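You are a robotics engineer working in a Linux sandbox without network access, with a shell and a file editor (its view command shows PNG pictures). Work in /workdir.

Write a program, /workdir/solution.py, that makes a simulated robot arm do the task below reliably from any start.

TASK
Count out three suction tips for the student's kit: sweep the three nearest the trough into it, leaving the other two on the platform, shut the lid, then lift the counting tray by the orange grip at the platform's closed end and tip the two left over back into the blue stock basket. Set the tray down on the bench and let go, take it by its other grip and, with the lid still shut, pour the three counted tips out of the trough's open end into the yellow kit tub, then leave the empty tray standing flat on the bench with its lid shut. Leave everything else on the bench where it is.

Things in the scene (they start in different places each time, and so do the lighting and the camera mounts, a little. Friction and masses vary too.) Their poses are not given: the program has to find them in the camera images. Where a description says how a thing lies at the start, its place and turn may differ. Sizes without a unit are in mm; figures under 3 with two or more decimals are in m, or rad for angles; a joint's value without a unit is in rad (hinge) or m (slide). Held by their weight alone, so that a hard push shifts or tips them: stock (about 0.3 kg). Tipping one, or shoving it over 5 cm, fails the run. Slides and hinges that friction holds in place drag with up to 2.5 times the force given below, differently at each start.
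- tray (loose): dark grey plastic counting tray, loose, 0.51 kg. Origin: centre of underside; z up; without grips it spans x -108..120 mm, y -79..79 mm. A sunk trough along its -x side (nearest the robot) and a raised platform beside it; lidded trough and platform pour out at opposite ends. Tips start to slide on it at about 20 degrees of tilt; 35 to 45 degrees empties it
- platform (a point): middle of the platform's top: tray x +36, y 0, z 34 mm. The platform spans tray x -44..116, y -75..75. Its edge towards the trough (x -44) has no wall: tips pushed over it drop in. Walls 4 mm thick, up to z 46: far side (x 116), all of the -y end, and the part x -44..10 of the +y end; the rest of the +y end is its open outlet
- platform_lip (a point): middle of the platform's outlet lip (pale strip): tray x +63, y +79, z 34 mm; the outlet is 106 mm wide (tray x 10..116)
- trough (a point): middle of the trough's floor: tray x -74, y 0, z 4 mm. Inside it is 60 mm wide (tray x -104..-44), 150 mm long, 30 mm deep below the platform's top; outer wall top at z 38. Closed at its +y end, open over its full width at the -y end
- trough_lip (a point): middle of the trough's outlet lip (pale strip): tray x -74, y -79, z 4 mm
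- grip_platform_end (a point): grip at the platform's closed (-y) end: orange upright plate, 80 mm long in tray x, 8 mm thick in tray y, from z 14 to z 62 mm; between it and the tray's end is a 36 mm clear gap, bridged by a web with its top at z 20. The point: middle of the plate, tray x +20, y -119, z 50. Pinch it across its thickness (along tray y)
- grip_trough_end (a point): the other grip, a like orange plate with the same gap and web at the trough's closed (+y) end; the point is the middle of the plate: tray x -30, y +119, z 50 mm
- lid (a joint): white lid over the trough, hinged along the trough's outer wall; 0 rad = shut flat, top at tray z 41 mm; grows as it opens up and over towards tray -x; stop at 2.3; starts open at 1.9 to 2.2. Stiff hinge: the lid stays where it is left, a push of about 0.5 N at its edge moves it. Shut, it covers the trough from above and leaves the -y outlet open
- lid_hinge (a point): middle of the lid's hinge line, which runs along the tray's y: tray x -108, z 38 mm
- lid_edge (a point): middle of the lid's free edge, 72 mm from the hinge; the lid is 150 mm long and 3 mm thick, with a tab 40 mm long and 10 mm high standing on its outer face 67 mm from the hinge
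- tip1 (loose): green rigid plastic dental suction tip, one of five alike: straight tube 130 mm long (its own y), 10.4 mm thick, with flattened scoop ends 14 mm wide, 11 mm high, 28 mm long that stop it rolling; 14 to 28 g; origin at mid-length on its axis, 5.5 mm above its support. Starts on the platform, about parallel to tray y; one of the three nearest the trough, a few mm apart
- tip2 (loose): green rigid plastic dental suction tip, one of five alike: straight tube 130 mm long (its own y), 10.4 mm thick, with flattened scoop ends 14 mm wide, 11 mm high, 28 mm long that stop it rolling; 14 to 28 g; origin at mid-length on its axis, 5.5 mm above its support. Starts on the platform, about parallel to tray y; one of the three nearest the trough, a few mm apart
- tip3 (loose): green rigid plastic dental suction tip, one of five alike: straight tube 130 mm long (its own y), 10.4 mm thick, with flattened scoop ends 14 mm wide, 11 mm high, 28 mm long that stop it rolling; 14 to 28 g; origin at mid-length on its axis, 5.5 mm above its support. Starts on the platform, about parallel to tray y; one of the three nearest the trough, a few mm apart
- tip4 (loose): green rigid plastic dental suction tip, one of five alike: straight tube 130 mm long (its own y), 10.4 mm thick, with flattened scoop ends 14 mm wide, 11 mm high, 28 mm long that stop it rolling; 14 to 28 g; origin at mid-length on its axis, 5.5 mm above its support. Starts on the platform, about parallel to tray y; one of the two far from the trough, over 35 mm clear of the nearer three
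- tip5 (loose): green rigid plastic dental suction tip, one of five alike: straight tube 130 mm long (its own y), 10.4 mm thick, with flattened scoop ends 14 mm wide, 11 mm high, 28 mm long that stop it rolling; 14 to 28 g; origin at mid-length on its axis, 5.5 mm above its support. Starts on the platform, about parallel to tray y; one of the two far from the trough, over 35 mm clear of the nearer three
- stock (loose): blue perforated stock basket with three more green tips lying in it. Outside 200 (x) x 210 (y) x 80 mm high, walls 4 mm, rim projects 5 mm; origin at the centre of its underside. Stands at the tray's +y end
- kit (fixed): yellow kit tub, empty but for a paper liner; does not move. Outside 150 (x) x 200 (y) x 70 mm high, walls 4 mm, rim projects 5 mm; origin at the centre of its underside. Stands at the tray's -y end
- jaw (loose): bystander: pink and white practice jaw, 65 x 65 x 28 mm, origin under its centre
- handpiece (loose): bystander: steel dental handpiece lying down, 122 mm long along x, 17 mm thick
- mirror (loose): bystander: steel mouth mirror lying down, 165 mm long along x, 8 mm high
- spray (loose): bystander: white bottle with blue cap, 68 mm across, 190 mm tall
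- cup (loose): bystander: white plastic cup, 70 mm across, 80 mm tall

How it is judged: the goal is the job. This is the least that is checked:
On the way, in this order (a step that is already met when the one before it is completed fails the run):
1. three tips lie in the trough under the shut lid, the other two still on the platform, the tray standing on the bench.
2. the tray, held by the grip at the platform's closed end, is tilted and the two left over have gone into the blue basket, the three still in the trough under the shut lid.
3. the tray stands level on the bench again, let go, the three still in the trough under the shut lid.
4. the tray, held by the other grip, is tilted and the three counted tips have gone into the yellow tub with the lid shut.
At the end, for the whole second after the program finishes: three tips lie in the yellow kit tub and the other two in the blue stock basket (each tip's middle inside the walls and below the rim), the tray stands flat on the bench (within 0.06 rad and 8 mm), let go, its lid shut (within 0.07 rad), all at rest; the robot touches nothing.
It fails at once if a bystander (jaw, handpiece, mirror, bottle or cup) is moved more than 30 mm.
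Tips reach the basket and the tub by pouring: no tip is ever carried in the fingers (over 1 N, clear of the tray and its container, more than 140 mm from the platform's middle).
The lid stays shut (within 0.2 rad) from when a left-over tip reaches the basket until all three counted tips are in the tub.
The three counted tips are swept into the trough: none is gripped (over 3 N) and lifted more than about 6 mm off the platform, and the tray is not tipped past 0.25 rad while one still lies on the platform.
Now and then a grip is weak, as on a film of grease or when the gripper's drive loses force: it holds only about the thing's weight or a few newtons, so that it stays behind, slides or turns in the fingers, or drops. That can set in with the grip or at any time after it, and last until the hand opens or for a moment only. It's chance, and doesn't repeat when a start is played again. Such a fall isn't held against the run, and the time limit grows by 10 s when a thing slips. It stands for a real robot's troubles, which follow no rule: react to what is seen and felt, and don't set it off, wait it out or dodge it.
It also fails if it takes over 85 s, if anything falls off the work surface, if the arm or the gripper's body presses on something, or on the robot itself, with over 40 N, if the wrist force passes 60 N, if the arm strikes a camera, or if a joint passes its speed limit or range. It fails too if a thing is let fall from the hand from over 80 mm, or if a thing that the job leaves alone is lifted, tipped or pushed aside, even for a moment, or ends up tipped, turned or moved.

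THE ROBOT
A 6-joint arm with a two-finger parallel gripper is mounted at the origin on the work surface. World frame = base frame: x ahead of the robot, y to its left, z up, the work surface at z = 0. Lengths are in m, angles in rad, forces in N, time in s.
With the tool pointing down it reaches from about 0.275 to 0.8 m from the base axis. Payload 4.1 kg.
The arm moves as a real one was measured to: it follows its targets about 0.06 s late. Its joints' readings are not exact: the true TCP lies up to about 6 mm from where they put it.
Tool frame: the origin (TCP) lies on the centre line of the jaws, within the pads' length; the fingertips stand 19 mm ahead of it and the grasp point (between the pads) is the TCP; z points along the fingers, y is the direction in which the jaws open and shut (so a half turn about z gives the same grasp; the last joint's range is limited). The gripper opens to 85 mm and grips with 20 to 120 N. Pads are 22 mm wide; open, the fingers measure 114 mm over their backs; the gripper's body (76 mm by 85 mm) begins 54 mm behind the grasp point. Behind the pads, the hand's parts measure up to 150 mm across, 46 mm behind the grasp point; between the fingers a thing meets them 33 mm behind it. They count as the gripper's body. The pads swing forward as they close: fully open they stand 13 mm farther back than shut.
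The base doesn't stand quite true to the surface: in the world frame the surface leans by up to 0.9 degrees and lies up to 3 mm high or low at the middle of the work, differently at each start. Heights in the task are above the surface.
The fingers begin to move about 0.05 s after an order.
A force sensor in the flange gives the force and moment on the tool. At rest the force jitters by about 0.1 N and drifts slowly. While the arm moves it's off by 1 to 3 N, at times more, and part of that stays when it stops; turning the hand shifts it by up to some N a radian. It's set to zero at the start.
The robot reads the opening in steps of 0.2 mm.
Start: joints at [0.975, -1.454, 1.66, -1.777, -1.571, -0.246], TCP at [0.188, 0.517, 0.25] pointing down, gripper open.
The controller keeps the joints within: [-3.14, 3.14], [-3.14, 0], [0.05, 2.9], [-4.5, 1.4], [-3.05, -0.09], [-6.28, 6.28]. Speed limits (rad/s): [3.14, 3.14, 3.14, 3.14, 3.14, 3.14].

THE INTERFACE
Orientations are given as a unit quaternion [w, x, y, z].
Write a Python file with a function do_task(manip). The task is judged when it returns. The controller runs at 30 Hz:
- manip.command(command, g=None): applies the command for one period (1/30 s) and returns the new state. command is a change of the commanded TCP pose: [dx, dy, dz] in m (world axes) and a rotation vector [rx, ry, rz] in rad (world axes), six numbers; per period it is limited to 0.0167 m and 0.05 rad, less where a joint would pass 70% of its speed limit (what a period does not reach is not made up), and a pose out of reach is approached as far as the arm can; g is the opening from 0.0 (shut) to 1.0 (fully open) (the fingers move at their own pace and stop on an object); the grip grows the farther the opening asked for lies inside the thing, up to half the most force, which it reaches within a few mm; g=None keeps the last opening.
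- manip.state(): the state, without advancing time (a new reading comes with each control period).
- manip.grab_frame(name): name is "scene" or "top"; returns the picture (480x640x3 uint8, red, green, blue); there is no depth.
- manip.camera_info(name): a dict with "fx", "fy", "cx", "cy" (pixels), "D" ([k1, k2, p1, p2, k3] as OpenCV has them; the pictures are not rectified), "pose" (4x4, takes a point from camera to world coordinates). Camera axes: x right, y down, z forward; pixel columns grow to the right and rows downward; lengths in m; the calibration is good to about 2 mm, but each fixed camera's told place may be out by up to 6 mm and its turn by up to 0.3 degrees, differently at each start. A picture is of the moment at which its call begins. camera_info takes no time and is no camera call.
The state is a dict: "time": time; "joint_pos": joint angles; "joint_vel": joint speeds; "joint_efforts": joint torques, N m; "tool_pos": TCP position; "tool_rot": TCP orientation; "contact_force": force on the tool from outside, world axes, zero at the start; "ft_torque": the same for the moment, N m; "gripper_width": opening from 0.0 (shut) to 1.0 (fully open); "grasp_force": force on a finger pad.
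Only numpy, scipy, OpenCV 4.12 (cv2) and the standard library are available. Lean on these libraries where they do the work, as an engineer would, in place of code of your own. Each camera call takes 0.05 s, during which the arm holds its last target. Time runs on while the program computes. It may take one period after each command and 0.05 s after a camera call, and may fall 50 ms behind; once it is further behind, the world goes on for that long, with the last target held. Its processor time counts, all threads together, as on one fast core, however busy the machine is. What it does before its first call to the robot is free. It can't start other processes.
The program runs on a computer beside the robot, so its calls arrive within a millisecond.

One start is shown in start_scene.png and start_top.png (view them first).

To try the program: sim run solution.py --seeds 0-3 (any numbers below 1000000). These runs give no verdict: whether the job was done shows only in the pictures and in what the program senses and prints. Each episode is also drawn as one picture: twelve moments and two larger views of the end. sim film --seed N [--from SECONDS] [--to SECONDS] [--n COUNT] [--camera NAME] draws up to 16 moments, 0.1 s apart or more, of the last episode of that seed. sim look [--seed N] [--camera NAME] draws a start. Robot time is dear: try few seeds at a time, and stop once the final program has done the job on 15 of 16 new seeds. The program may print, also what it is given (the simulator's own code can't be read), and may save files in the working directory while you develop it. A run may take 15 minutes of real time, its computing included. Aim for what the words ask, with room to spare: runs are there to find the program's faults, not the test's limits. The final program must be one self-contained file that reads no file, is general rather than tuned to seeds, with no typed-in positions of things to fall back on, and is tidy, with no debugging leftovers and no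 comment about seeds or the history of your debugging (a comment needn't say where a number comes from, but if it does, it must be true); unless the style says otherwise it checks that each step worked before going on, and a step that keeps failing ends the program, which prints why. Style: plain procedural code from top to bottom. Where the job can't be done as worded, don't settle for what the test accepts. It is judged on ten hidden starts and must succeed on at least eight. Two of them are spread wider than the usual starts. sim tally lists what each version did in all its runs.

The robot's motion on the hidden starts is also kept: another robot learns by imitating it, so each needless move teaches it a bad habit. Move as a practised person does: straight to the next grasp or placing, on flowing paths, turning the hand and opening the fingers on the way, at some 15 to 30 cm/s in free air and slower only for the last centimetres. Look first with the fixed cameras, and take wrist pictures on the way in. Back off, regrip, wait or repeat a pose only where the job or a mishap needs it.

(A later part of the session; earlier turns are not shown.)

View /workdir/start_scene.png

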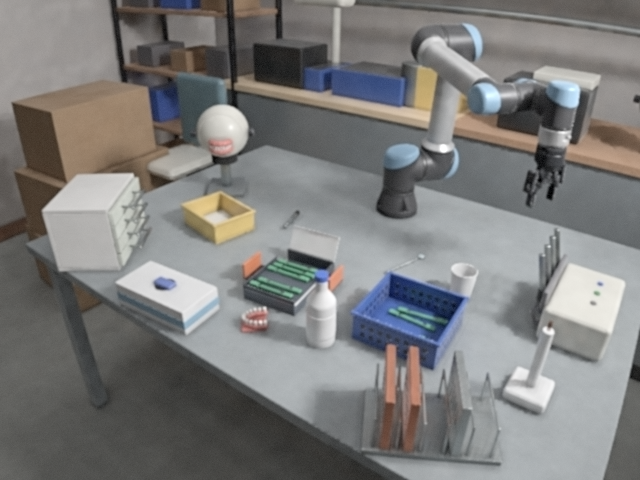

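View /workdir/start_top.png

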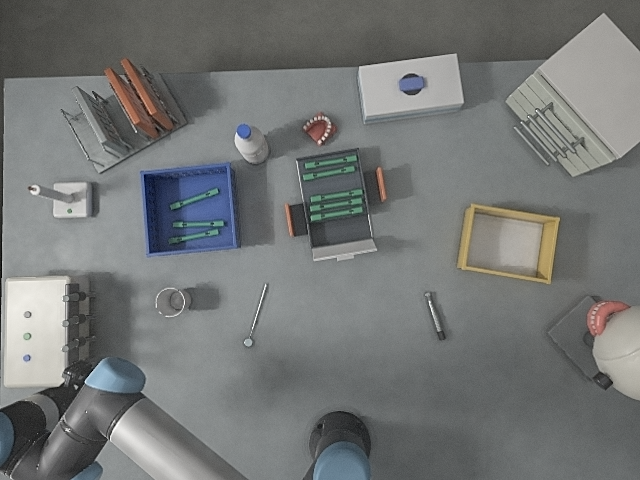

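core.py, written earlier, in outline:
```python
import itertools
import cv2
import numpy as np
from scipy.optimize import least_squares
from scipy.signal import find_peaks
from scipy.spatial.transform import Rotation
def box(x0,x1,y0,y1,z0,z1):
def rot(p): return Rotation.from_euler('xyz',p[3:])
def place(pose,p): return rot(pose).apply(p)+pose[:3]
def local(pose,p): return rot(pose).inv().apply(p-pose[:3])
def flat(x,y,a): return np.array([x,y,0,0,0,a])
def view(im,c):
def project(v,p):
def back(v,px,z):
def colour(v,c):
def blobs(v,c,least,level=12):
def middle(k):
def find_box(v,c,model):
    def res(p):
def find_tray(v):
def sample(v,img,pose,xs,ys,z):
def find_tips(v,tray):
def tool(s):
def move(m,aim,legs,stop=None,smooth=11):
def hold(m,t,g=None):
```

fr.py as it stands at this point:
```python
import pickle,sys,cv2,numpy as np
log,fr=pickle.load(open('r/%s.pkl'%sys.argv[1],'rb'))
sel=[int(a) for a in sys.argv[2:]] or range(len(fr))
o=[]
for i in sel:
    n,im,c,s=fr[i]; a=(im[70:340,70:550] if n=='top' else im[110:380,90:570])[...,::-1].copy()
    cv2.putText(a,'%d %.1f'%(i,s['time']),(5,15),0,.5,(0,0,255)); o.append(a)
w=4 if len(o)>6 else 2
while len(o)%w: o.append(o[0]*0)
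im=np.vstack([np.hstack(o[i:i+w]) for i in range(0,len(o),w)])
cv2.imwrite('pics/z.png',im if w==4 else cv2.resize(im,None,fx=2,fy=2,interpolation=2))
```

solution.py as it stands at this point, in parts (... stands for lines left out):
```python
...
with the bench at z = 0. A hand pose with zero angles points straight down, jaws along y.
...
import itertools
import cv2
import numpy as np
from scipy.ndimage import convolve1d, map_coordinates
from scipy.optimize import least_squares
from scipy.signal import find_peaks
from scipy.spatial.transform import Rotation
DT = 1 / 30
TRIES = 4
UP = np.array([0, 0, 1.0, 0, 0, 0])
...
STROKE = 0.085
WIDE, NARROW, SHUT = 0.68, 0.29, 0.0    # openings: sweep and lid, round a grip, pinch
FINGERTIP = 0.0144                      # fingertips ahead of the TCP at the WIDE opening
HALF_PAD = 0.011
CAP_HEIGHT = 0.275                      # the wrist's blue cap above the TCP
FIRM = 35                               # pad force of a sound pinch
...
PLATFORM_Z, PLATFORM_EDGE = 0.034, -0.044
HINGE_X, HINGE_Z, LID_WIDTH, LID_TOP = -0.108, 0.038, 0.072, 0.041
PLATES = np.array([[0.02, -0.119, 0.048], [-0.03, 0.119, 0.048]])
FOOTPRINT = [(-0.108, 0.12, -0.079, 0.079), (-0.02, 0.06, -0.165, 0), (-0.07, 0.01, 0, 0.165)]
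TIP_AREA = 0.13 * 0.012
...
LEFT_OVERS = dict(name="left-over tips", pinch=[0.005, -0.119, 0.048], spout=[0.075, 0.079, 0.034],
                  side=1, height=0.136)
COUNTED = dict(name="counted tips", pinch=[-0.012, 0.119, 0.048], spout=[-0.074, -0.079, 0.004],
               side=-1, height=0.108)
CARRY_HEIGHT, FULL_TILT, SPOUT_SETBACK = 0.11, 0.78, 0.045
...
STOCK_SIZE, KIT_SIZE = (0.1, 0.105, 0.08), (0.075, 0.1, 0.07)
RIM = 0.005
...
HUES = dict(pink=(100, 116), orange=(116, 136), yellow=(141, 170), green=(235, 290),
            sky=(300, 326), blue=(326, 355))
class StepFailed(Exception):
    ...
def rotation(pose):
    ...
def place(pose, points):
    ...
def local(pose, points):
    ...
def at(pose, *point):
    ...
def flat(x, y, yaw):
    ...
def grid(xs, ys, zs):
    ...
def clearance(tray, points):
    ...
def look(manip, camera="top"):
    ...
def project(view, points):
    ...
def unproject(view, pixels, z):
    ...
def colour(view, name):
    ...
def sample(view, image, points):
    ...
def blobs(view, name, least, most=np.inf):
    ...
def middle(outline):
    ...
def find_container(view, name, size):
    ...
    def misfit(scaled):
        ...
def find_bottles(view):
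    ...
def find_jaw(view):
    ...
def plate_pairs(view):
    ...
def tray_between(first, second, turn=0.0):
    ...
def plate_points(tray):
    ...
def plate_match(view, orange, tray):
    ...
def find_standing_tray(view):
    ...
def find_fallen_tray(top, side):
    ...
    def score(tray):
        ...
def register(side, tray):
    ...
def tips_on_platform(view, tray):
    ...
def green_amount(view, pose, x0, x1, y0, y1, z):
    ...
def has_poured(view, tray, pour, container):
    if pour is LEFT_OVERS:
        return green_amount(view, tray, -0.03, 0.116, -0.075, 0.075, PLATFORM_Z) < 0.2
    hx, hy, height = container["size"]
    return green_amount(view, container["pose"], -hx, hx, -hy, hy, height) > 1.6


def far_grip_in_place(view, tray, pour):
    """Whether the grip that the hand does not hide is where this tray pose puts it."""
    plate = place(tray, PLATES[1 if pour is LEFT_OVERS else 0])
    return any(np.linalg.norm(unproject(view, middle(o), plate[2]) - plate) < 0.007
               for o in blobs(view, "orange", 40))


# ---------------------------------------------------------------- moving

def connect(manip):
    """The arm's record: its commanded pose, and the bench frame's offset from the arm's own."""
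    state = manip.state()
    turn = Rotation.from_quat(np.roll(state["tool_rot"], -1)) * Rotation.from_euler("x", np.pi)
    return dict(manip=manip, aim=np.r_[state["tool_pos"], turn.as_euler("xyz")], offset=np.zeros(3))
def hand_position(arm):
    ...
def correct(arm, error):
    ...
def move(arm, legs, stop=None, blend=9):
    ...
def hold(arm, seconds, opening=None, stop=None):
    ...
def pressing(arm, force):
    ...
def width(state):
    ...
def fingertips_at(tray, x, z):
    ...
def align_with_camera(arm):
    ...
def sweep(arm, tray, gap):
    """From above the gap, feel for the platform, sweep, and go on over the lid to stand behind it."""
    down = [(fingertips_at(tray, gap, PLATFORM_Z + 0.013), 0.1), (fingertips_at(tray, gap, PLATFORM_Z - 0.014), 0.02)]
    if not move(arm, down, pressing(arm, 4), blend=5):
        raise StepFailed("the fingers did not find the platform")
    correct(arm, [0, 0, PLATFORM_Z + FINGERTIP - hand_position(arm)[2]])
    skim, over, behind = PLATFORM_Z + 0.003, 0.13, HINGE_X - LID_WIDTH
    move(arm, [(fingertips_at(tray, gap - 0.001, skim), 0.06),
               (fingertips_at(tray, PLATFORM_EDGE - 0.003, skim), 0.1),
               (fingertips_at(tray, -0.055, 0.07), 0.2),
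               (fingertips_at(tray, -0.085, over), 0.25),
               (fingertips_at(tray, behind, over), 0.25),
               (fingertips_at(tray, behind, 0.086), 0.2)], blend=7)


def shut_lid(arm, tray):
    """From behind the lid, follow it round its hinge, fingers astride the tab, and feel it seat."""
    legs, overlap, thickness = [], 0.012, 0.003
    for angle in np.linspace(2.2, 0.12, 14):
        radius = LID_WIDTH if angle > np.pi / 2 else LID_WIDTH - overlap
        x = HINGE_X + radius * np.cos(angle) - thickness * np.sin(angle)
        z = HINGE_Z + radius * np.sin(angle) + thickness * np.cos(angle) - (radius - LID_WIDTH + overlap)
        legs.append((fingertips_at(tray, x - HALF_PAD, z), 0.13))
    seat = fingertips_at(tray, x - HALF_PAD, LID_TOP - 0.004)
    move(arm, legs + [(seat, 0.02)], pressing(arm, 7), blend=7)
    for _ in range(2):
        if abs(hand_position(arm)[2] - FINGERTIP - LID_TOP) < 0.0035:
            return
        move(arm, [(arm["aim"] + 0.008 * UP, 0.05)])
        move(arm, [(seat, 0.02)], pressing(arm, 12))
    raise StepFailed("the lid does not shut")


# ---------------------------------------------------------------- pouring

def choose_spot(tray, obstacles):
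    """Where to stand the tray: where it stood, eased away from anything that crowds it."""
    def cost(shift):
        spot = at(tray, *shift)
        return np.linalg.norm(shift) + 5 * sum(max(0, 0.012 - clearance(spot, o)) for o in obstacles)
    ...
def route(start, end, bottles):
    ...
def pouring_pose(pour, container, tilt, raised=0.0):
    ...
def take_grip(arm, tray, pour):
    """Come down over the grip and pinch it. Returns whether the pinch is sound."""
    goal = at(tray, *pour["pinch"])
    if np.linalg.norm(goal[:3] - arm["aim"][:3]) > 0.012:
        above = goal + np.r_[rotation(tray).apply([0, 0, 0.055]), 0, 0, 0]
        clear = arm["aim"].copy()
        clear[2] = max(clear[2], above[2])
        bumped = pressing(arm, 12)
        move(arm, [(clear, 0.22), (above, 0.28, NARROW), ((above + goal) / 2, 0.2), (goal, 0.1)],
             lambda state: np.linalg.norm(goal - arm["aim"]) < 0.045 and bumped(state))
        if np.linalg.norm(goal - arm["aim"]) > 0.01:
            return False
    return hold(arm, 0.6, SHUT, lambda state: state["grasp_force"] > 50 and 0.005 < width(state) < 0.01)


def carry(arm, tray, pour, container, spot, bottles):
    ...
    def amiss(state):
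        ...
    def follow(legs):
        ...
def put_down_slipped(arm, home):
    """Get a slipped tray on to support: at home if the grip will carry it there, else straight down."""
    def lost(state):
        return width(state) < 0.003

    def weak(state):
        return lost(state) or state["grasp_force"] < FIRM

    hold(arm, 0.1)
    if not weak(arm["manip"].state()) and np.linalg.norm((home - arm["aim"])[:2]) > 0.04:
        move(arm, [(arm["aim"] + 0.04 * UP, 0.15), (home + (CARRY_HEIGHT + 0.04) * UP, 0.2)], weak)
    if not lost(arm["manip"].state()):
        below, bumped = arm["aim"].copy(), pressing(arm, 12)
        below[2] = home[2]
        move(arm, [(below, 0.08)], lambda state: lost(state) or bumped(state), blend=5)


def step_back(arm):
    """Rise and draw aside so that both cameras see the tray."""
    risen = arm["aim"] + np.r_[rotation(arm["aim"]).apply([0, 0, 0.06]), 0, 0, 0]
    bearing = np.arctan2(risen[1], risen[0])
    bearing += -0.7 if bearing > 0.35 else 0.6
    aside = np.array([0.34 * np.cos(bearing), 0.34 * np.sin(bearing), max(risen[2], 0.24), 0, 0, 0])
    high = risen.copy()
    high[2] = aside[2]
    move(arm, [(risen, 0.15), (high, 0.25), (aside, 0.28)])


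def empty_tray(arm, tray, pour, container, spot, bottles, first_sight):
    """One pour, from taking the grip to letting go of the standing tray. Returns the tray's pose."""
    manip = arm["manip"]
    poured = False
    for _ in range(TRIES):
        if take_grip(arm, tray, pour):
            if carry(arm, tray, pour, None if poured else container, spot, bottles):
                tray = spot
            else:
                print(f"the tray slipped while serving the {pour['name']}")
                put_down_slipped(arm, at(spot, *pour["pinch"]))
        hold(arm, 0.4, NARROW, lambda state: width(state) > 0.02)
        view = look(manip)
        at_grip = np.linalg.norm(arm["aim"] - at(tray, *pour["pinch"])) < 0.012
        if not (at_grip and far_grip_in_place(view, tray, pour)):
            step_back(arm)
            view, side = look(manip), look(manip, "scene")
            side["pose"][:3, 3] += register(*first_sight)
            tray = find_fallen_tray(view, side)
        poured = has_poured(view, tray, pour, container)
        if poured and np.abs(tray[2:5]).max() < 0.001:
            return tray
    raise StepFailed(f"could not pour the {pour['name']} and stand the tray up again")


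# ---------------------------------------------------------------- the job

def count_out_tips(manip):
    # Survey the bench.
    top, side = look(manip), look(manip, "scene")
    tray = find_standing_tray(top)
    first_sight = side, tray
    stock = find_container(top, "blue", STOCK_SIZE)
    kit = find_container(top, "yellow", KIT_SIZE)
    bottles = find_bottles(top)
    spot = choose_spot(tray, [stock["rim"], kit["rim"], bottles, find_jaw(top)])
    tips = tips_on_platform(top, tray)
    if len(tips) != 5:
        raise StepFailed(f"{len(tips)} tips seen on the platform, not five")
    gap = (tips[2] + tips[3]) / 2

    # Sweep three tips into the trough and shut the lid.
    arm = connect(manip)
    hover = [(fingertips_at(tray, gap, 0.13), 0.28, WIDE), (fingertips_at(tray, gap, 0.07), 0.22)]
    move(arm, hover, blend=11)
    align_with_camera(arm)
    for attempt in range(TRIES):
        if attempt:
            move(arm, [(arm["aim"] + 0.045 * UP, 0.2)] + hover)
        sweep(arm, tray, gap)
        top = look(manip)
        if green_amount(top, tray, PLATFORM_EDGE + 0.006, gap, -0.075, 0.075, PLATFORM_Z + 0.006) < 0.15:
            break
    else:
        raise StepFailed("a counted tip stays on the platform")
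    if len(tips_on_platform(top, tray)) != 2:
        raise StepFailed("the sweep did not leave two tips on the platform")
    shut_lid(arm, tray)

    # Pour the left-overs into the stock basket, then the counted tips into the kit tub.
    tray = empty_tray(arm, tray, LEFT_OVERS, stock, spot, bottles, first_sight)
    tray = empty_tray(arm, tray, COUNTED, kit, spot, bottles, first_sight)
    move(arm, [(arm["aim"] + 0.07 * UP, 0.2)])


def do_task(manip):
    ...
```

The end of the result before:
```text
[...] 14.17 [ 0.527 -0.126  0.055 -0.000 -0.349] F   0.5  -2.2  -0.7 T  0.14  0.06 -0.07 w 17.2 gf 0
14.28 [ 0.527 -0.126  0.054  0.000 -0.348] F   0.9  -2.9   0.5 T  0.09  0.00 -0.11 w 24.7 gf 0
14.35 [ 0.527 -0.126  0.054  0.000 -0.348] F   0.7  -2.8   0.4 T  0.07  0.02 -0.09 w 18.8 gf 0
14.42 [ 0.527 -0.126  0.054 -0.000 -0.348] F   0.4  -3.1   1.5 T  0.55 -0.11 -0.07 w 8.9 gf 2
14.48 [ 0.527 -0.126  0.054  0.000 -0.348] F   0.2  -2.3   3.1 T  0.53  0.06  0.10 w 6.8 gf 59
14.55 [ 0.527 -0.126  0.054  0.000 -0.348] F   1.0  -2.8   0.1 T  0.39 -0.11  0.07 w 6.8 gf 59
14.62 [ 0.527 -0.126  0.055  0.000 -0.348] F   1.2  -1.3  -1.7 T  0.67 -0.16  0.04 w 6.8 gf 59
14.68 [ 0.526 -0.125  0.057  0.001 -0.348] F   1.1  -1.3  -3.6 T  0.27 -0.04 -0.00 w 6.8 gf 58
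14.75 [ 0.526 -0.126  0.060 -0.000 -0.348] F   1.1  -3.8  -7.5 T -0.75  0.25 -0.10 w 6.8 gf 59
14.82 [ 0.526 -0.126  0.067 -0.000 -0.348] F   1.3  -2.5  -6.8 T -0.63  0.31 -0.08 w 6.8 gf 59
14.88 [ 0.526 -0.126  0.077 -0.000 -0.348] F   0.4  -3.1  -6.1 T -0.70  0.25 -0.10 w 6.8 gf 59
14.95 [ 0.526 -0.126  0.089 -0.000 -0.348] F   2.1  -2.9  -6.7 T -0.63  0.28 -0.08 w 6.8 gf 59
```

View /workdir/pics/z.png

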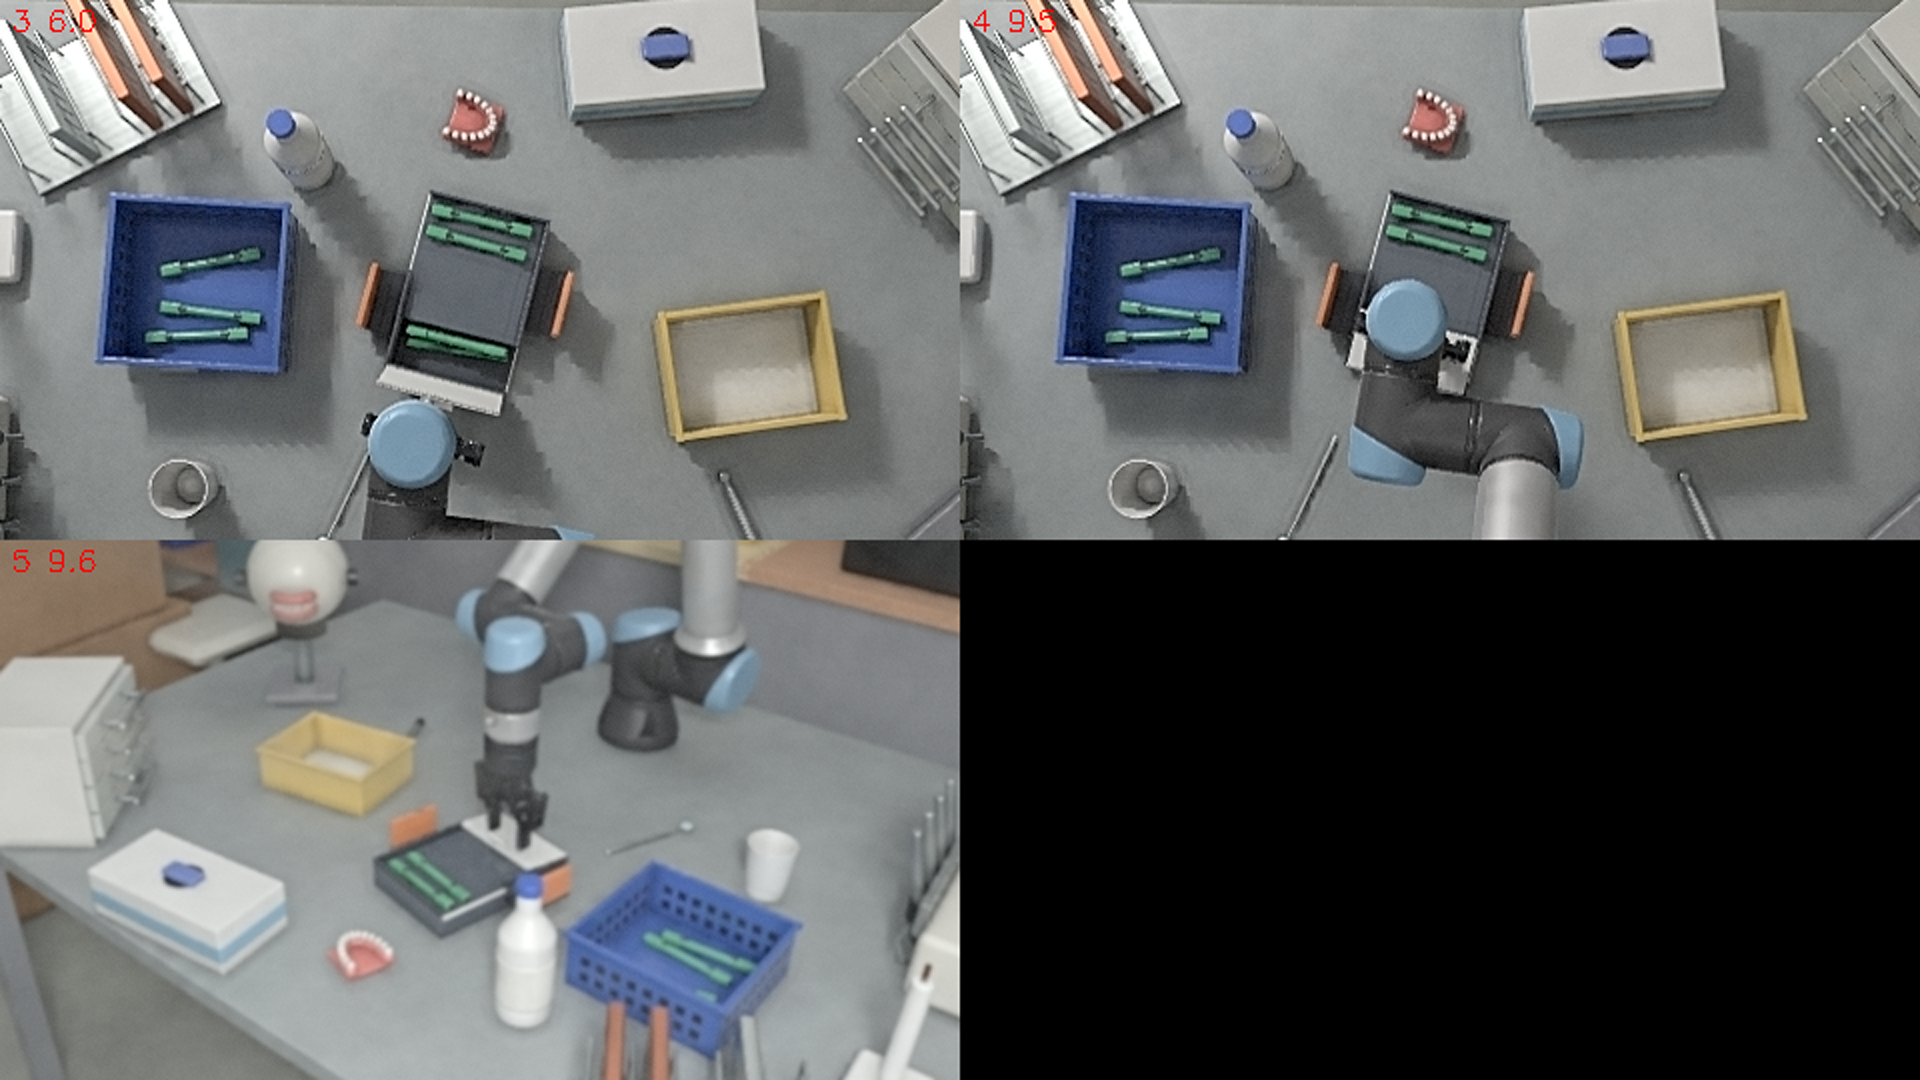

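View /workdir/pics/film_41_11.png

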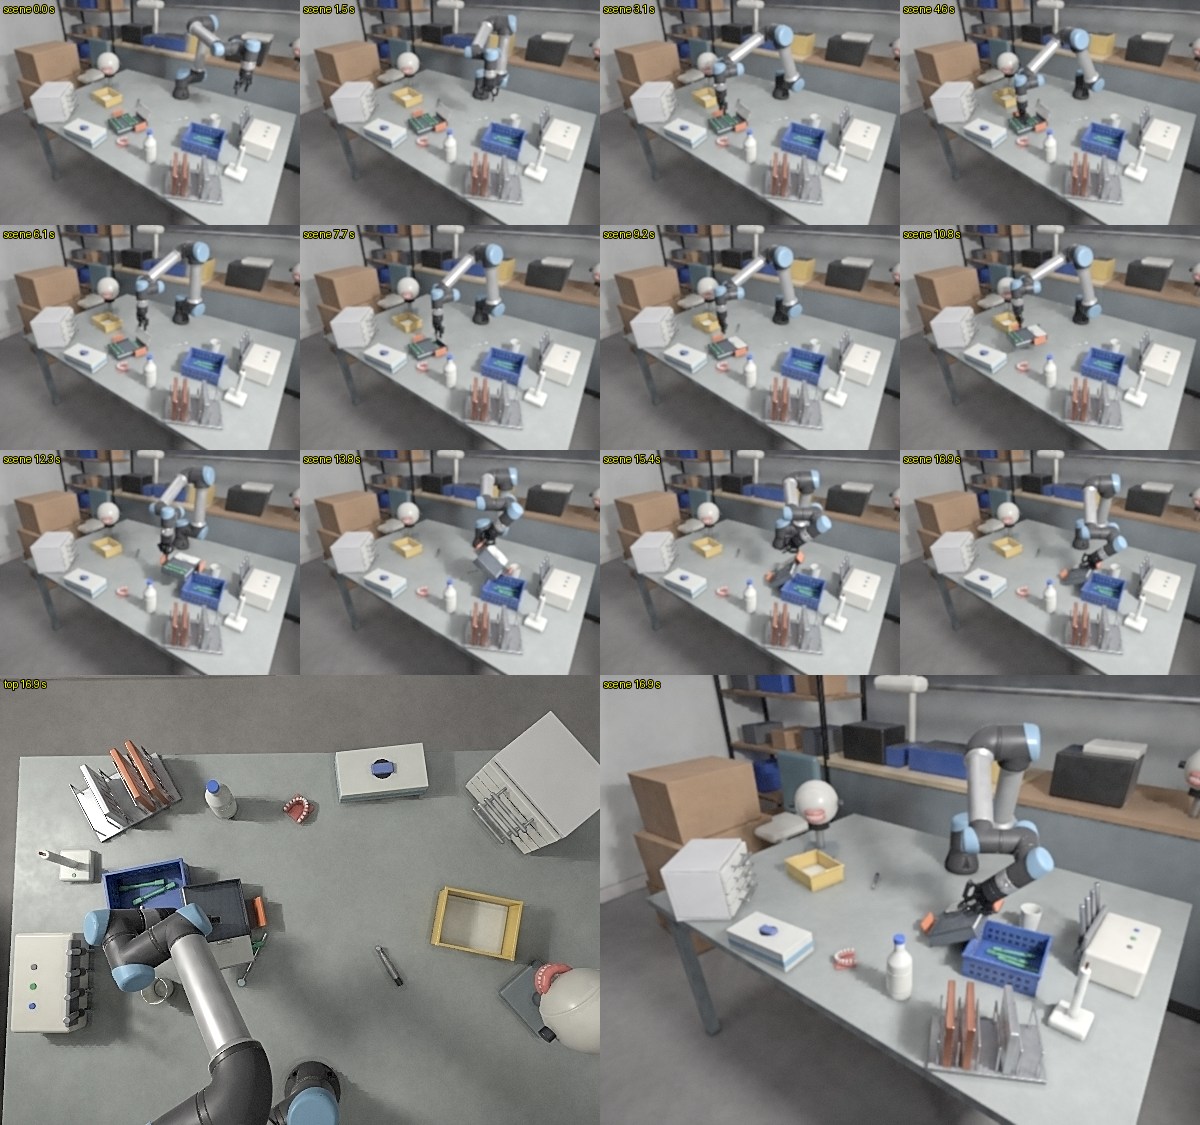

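```bash
cd /workdir; cat > sl.py <<'E'
import pickle,sys,numpy as np
from core import tool
np.set_printoptions(precision=3,suppress=True,linewidth=200,floatmode='fixed',sign=' ')
log,fr=pickle.load(open('r/%s.pkl'%sys.argv[1],'rb'))
last=-99
for i in range(1,len(log)):
    if log[i-1]['grasp_force']>=40 and (log[i]['grasp_force']<40 or abs(log[i]['gripper_width']*85-7)>1.4) and all(s['g'] in(None,0) for s in log[i-4:i+1]) and i>last+30:
        last=i; print('--')
        for s in log[i-3:i+21:2]: print('%.2f'%s['time'],tool(s)[[0,1,2,3,5]],'F %5.1f %5.1f %5.1f'%tuple(s['contact_force']),'T %5.2f %5.2f %5.2f'%tuple(s['ft_torque']),'w %.1f gf %.0f'%(s['gripper_width']*85,s['grasp_force']))
E
python3 sl.py 11951; python3 sl.py 14935; python3 fr.py 11951 4 5 6 7 8 9
```

View /workdir/pics/z.png

```text
--
17.48 [ 0.493 -0.070  0.049  0.000 -0.227] F   1.5   2.4  -3.2 T  0.32  0.10  0.21 w 7.1 gf 58
17.54 [ 0.493 -0.070  0.051  0.000 -0.227] F   1.2   2.3  -5.7 T -0.31  0.24  0.10 w 7.1 gf 57
17.61 [ 0.493 -0.070  0.054  0.000 -0.227] F   0.8   0.2  -0.7 T -0.18  0.12 -0.00 w 7.8 gf 14
17.68 [ 0.493 -0.070  0.056 -0.000 -0.227] F   1.4   0.3  -1.2 T -0.14  0.02  0.00 w 7.8 gf 12
17.74 [ 0.493 -0.070  0.056 -0.000 -0.227] F   1.6   0.4   1.8 T -0.08  0.08  0.02 w 7.8 gf 11
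17.81 [ 0.494 -0.070  0.054 -0.000 -0.227] F   1.9   0.7   2.3 T -0.06  0.04  0.00 w 7.8 gf 12
17.88 [ 0.494 -0.070  0.050 -0.000 -0.227] F   1.9   0.4   0.5 T -0.11  0.04  0.00 w 7.8 gf 12
17.94 [ 0.493 -0.070  0.048  0.000 -0.227] F   1.6  -0.3   1.0 T -0.11  0.06  0.04 w 7.8 gf 12
18.01 [ 0.493 -0.070  0.048  0.000 -0.227] F   1.7   1.2   0.1 T -0.02  0.06  0.02 w 13.6 gf 0
18.07 [ 0.493 -0.070  0.048  0.000 -0.227] F   1.6   1.0   0.2 T -0.01  0.04  0.00 w 23.4 gf 0
18.19 [ 0.493 -0.070  0.048  0.000 -0.227] F   1.7   0.9   0.3 T -0.03  0.05  0.01 w 23.2 gf 0
18.26 [ 0.493 -0.070  0.048 -0.000 -0.227] F   1.6   1.0   0.2 T -0.04  0.04  0.01 w 14.0 gf 0
--
20.18 [ 0.566  0.086  0.051 -0.000  0.274] F   0.2  -0.5  -2.3 T -0.42 -0.20 -0.03 w 7.1 gf 58
20.25 [ 0.566  0.086  0.053  0.000  0.274] F   0.1  -0.8  -4.1 T -0.02 -0.02  0.01 w 7.3 gf 44
20.32 [ 0.566  0.086  0.056  0.001  0.274] F  -0.7   1.8  -0.6 T  0.30  0.13 -0.00 w 7.6 gf 17
20.38 [ 0.566  0.086  0.058  0.000  0.274] F  -0.5   2.2  -1.0 T  0.38  0.05 -0.01 w 7.6 gf 16
20.45 [ 0.566  0.086  0.058  0.000  0.274] F  -1.0   2.5  -0.8 T  0.42  0.14  0.00 w 7.6 gf 16
20.52 [ 0.566  0.086  0.056  0.000  0.274] F  -1.0   3.3   2.3 T  0.48  0.11  0.01 w 7.6 gf 16
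20.58 [ 0.566  0.086  0.052  0.000  0.274] F  -0.1   2.7   0.6 T  0.29  0.08  0.00 w 7.8 gf 16
20.65 [ 0.566  0.086  0.050  0.000  0.274] F  -0.5   2.5   0.9 T  0.19  0.06  0.02 w 7.8 gf 16
20.72 [ 0.566  0.086  0.050  0.000  0.274] F  -0.1   0.7   0.2 T -0.00 -0.01 -0.00 w 13.6 gf 0
20.78 [ 0.566  0.086  0.050  0.000  0.274] F  -0.4   0.7   0.1 T -0.01 -0.02 -0.02 w 23.4 gf 0
20.90 [ 0.566  0.086  0.050  0.000  0.274] F  -0.2   0.8   0.1 T -0.00 -0.01 -0.02 w 23.2 gf 0
20.97 [ 0.566  0.086  0.050  0.000  0.274] F  -0.4   0.9  -0.0 T -0.00 -0.00 -0.01 w 14.0 gf 0
```

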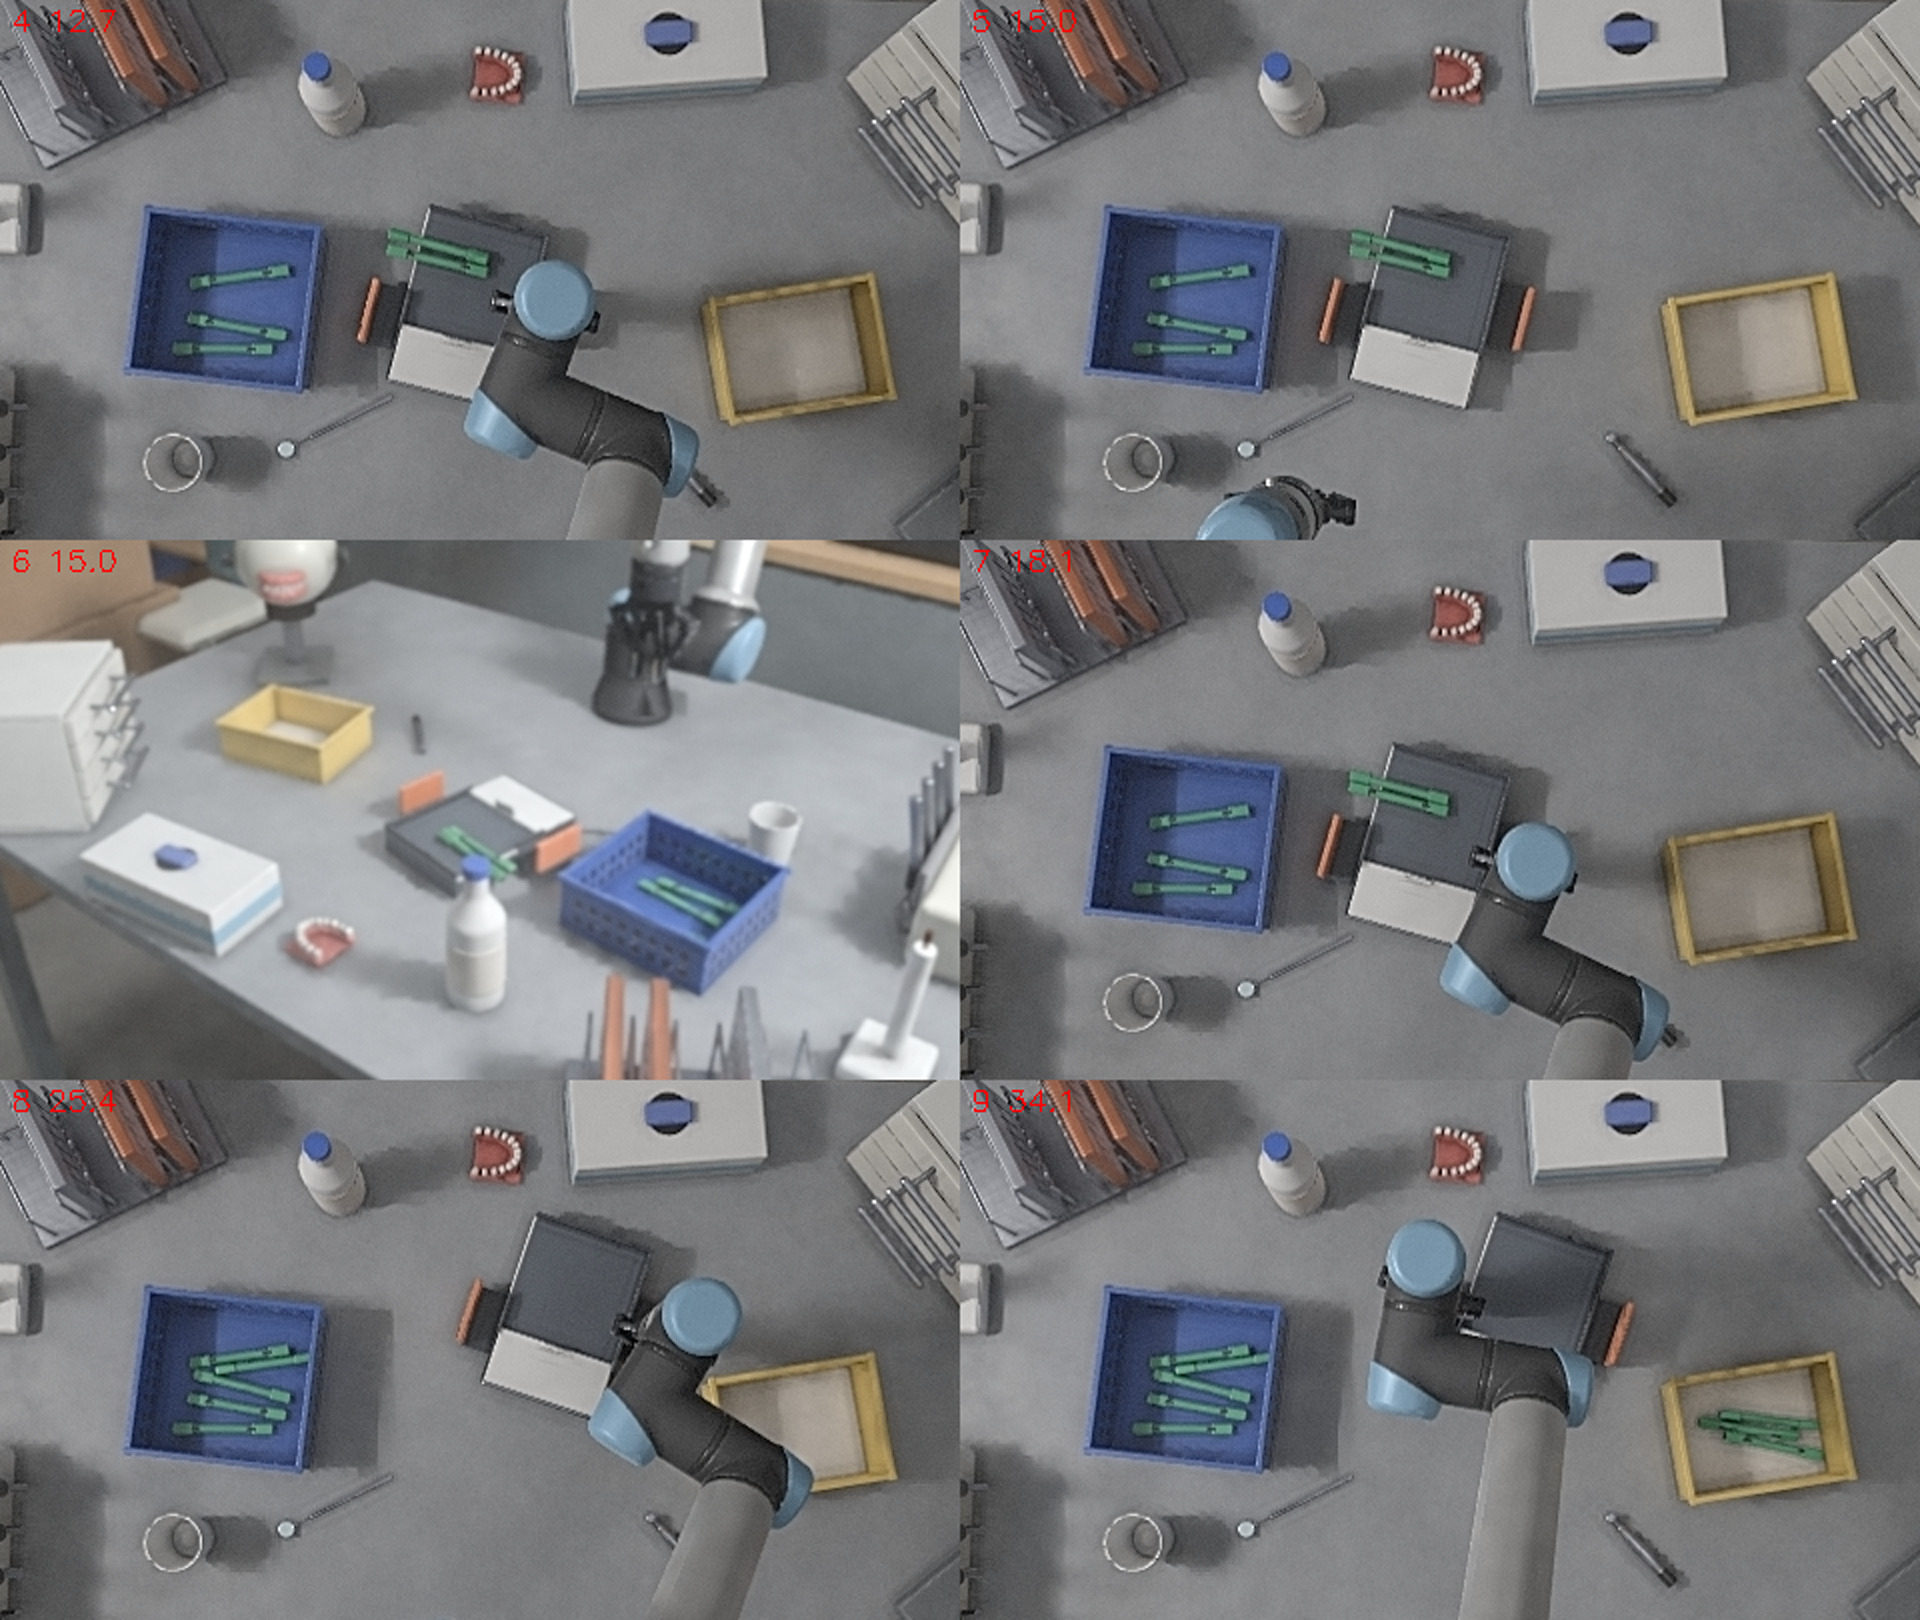

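```bash
cd /workdir; cat > ed.py <<'E'
s=open('solution.py').read()
def rep(a,b):
    global s
    assert s.count(a)==1,a
    s=s.replace(a,b)
def between(a,b,new):
    global s
    i=s.index(a); j=s.index(b,i); s=s[:i]+new+s[j:]
between('    skim, over, behind','def shut_lid','''    # A brisk stroke that eases off spreads the tips over the trough's floor, and carrying on
    # past the edge topples any pile that would prop the lid open.
    skim, over, behind = PLATFORM_Z + 0.0025, 0.13, HINGE_X - LID_WIDTH
    move(arm, [(fingertips_at(tray, gap - 0.001, skim), 0.04),
               (fingertips_at(tray, -0.012, skim), 0.22),
               (fingertips_at(tray, -0.068, skim), 0.13),
               (fingertips_at(tray, -0.072, 0.08), 0.2),
               (fingertips_at(tray, -0.09, over), 0.25),
               (fingertips_at(tray, behind, over), 0.25),
               (fingertips_at(tray, behind, 0.086), 0.2)], blend=7)


''')
between('def shut_lid','    for _ in range(2):','''def behind_lid(tray, angle):
    """The hand pose that just touches the back of the lid at this angle, fingers astride the tab."""
    overlap, thickness = 0.012, 0.003
    radius, drop = (LID_WIDTH, overlap) if angle > np.pi / 2 else (LID_WIDTH - overlap, 0)
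    x = HINGE_X + radius * np.cos(angle) - thickness * np.sin(angle)
    z = HINGE_Z + radius * np.sin(angle) + thickness * np.cos(angle) - drop
    return fingertips_at(tray, x - HALF_PAD, z)


def shut_lid(arm, tray, start_angle):
    """Follow the lid round its hinge and feel it seat."""
    legs = [(behind_lid(tray, angle), 0.13) for angle in np.linspace(start_angle, 0.12, 14)]
    seat = behind_lid(tray, 0) - 0.004 * UP
    move(arm, legs + [(seat, 0.02)], pressing(arm, 7), blend=7)
''')
between('    for _ in range(2):','# ---------------------------------------------------------------- pouring','''    retries = 2
    while abs(hand_position(arm)[2] - FINGERTIP - LID_TOP) > 0.0035:
        if not retries:
            raise StepFailed("the lid does not shut")
        retries -= 1
        move(arm, [(arm["aim"] + 0.008 * UP, 0.05)])
        move(arm, [(seat, 0.02)], pressing(arm, 12))


''')
rep('    shut_lid(arm, tray)\n','    shut_lid(arm, tray, 2.2)\n')
between('def far_grip_in_place','# ---------------------------------------------------------------- moving','''def tip_spilled(view, tray, containers):
    """Whether a tip lies on the bench near the tray or the containers."""
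    for outline in blobs(view, "green", 100):
        point = unproject(view, middle(outline), 0.005)
        inside = clearance(tray, point) < 0
        for container in containers:
            hx, hy, height = container["size"]
            seen = local(container["pose"], unproject(view, middle(outline), height))[0, :2]
            inside = inside or np.all(np.abs(seen) < [hx + 2 * RIM, hy + 2 * RIM])
        near = min(np.linalg.norm(point - pose[:3]) for pose in [tray] + [c["pose"] for c in containers]) < 0.25
        if near and not inside:
            return True
    return False


def far_grip_in_place(view, tray, pour):
    """Whether what shows of the grip that is not in the hand is where this tray pose puts it."""
    plate = at(tray, *PLATES[1 if pour is LEFT_OVERS else 0])
    return any(np.all(np.abs(local(plate, unproject(view, outline, plate[2]))[:, :2]) < [0.05, 0.015])
               for outline in blobs(view, "orange", 40))


''')
rep('''        clear = arm["aim"].copy()
        clear[2] = max(clear[2], above[2])
''','''        clear, over = arm["aim"].copy(), above.copy()
        clear[2] = max(clear[2], above[2])
        over[2] = (clear[2] + above[2]) / 2
''')
rep('(above, 0.28, NARROW)','(over, 0.28, NARROW)')
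between('    def lost(state):','def step_back','''    def lost(state):
        return width(state) < 0.003 or state["grasp_force"] < 1

    def weak(state):
        return lost(state) or state["grasp_force"] < FIRM

    hold(arm, 0.15)
    if not weak(arm["manip"].state()) and np.linalg.norm((home - arm["aim"])[:2]) > 0.04:
        move(arm, [(arm["aim"] + 0.04 * UP, 0.15), (home + (CARRY_HEIGHT + 0.04) * UP, 0.2),
                   (home + 0.06 * UP, 0.15)], weak)
    if not lost(arm["manip"].state()):
        below, bumped = arm["aim"].copy(), pressing(arm, 7)
        below[2] = home[2]
        move(arm, [(below, 0.03)], lambda state: lost(state) or bumped(state), blend=5)


''')
between('def empty_tray','# ---------------------------------------------------------------- the job','''def empty_tray(arm, tray, pour, container, bench):
    """One pour, from taking the grip to letting go of the standing tray. Returns the tray's pose."""
    manip, spot = arm["manip"], bench["spot"]
    poured = jolted = False
    for _ in range(TRIES):
        if take_grip(arm, tray, pour):
            if carry(arm, tray, pour, None if poured else container, spot, bench["bottles"]):
                tray = spot
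            else:
                print(f"the tray slipped while serving the {pour['name']}")
                put_down_slipped(arm, at(spot, *pour["pinch"]))
        hold(arm, 0.4, NARROW, lambda state: width(state) > 0.02)

        view = look(manip)
        at_grip = np.linalg.norm(arm["aim"] - at(tray, *pour["pinch"])) < 0.012
        if not (at_grip and far_grip_in_place(view, tray, pour)):
            step_back(arm)
            view, side = look(manip), look(manip, "scene")
            side["pose"][:3, 3] += register(bench["side_view"], bench["tray_start"])
            tray, jolted = find_fallen_tray(view, side), True
        if tip_spilled(view, tray, bench["containers"]):
            raise StepFailed("a tip has fallen on the bench")
        poured = has_poured(view, tray, pour, container)

        standing = np.abs(tray[2:5]).max() < 0.001
        if standing and jolted:
            move(arm, [(arm["aim"] + max(0, 0.12 - arm["aim"][2]) * UP, 0.2),
                       (behind_lid(tray, 1.0) + 0.04 * UP, 0.25, WIDE)])
            shut_lid(arm, tray, 1.0)
            jolted = False
        if poured and standing and np.linalg.norm(tray[:2] - spot[:2]) < 0.02:
            return tray
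    raise StepFailed(f"could not pour the {pour['name']} and stand the tray up again")


''')
rep('    first_sight = side, tray\n','')
rep('''    tips = tips_on_platform(top, tray)
''','''    bench = dict(spot=spot, bottles=bottles, containers=[stock, kit], side_view=side, tray_start=tray)
    tips = tips_on_platform(top, tray)
''')
rep('stock, spot, bottles, first_sight)','stock, bench)'); rep('kit, spot, bottles, first_sight)','kit, bench)')
open('solution.py','w').write(s)
E
python3 ed.py
cat > t4.py <<'E'
import solution as S
from solution import *
import pickle,glob
class M:
    def __init__(s,f): s.f=f
    def grab_frame(s,n): return s.f[1]
    def camera_info(s,n): return s.f[2]
for f in sorted(glob.glob('r/*.pkl')):
    log,fr=pickle.load(open(f,'rb'))
    if log[-1]['time']<25: continue
    tops=[look(M(x)) for x in fr if x[0]=='top']; kit=find_container(tops[0],'yellow',KIT_SIZE); st=find_container(tops[0],'blue',STOCK_SIZE); t=find_standing_tray(tops[0])
    o=[]
    for lo,lev in((235,8),(215,8),(215,6),(200,6)):
        S.HUES['green']=(lo,290)
        for v in(tops[0],tops[-1]):
            p=place(kit['pose'],grid(np.arange(-.075,.075,.003),np.arange(-.1,.1,.003),[.07]))
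            o.append((sample(v,colour(v,'green'),p)>lev).sum()*9e-6/TIP_AREA)
    S.HUES['green']=(235,290)
    print(f,np.round(o,2),[int(tip_spilled(v,t,[st,kit])) for v in tops])
E
python3 t4.py
(sed 's/^    # Pour the left-overs into.*/    print("lid %.1f"%((hand_position(arm)[2]-FINGERTIP)*1000)); return/' solution.py; cat harness.py) > dev.py; sim run dev.py --seeds 12-23 | grep -E "ran|stop|lid|log" > o.txt; cat o.txt | paste - - -; cat > sw.py <<'E'
import pickle,sys,cv2
from solution import *
class M:
    def __init__(s,f): s.f=f
    def grab_frame(s,n): return s.f[1]
    def camera_info(s,n): return s.f[2]
o=[]
for k in sys.argv[1:]:
    log,fr=pickle.load(open('r/%s.pkl'%k,'rb')); v=look(M(fr[0])); t=find_standing_tray(v)
    xs,ys=np.arange(.13,-.14,-.0007),np.arange(.11,-.11,-.0007)
    px=project(v,place(t,grid(xs,ys,[.03]))).astype(np.float32).reshape(len(xs),len(ys),2)
    o.append(cv2.remap(fr[3][1],px,None,2)[...,::-1])
while len(o)%6:o.append(o[0]*0)
cv2.imwrite('pics/z.png',np.vstack([np.hstack(o[i:i+6]) for i in range(0,len(o),6)]))
E
python3 sw.py $(grep log o.txt | awk '{print $2}')
```

View /workdir/pics/z.png

```text
r/05316.pkl [0.   2.54 0.   2.58 0.   3.08 0.   3.11] [0, 0, 0, 0, 0, 0]
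r/05621.pkl [0.   2.26 0.   3.12 0.   3.45 0.   3.8 ] [0, 0, 0, 0, 0, 0]
r/09602.pkl [0.   2.34 0.   2.42 0.   2.91 0.   2.95] [0, 0, 0, 0, 0, 0, 0]
r/11951.pkl [0.   2.64 0.   3.13 0.   3.28 0.   3.53] [0, 0, 0, 0, 0, 0, 0, 0, 0]
r/13966.pkl [0.   2.56 0.   2.79 0.   3.1  0.   3.18] [0, 0, 0, 0, 0, 0]
r/14935.pkl [0.   2.73 0.   2.82 0.   3.13 0.   3.2 ] [0, 0, 0, 0, 0, 0, 0]
r/15058.pkl [0.   3.16 0.   3.45 0.   3.95 0.   4.06] [0, 0, 0, 0, 0, 0]
r/26179.pkl [0.   2.8  0.   3.03 0.   3.27 0.   3.41] [0, 0, 0, 0, 0, 0, 0]
r/37140.pkl [0.   2.75 0.   3.01 0.   3.28 0.   3.43] [0, 0, 0, 0, 0, 0, 0, 0, 0, 0, 0]
r/42170.pkl [0.   2.73 0.   3.04 0.   3.28 0.   3.36] [0, 0, 0, 0, 0, 0, 0, 0, 0, 0, 0]
r/57727.pkl [0.   1.64 0.   2.42 0.   2.73 0.   3.15] [0, 0, 0, 0, 0, 0]
r/60502.pkl [0.   2.35 0.   2.5  0.   2.96 0.   3.02] [0, 0, 0, 0, 0, 0]
r/74710.pkl [0.   2.5  0.   2.92 0.   3.27 0.   3.44] [0, 0, 0, 0, 0, 0]
seed 12: ran (9.12 s, 0.05 s of it while the program computed)	    green 0.00; lid 39.5	    log 17974
seed 13: ran (8.83 s)	    green 0.00; lid 41.4	    log 06358
seed 14: ran (9.33 s)	    green 0.00; lid 40.1	    log 14935
seed 15: ran (9.43 s)	    green 0.00; lid 40.8	    log 09602
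seed 16: ran (9.05 s, 0.05 s of it while the program computed)	    green 0.00; lid 40.7	    log 02263
seed 17: ran (9.25 s, 0.05 s of it while the program computed)	    green 0.00; lid 40.6	    log 68576
seed 18: ran (8.95 s, 0.05 s of it while the program computed)	    green 0.00; lid 39.4	    log 32584
seed 19: ran (8.8 s)	    green 0.00; lid 40.0	    log 87618
seed 20: ran (9.37 s)	    green 0.00; lid 39.9	    log 15260
seed 21: ran (9.17 s)	    green 0.00; lid 41.9	    log 22733
seed 22: ran (9.32 s, 0.05 s of it while the program computed)	    green 0.00; lid 41.3	    log 78113
seed 23: ran (9.13 s)	    green 0.00; lid 40.0	    log 04908
```

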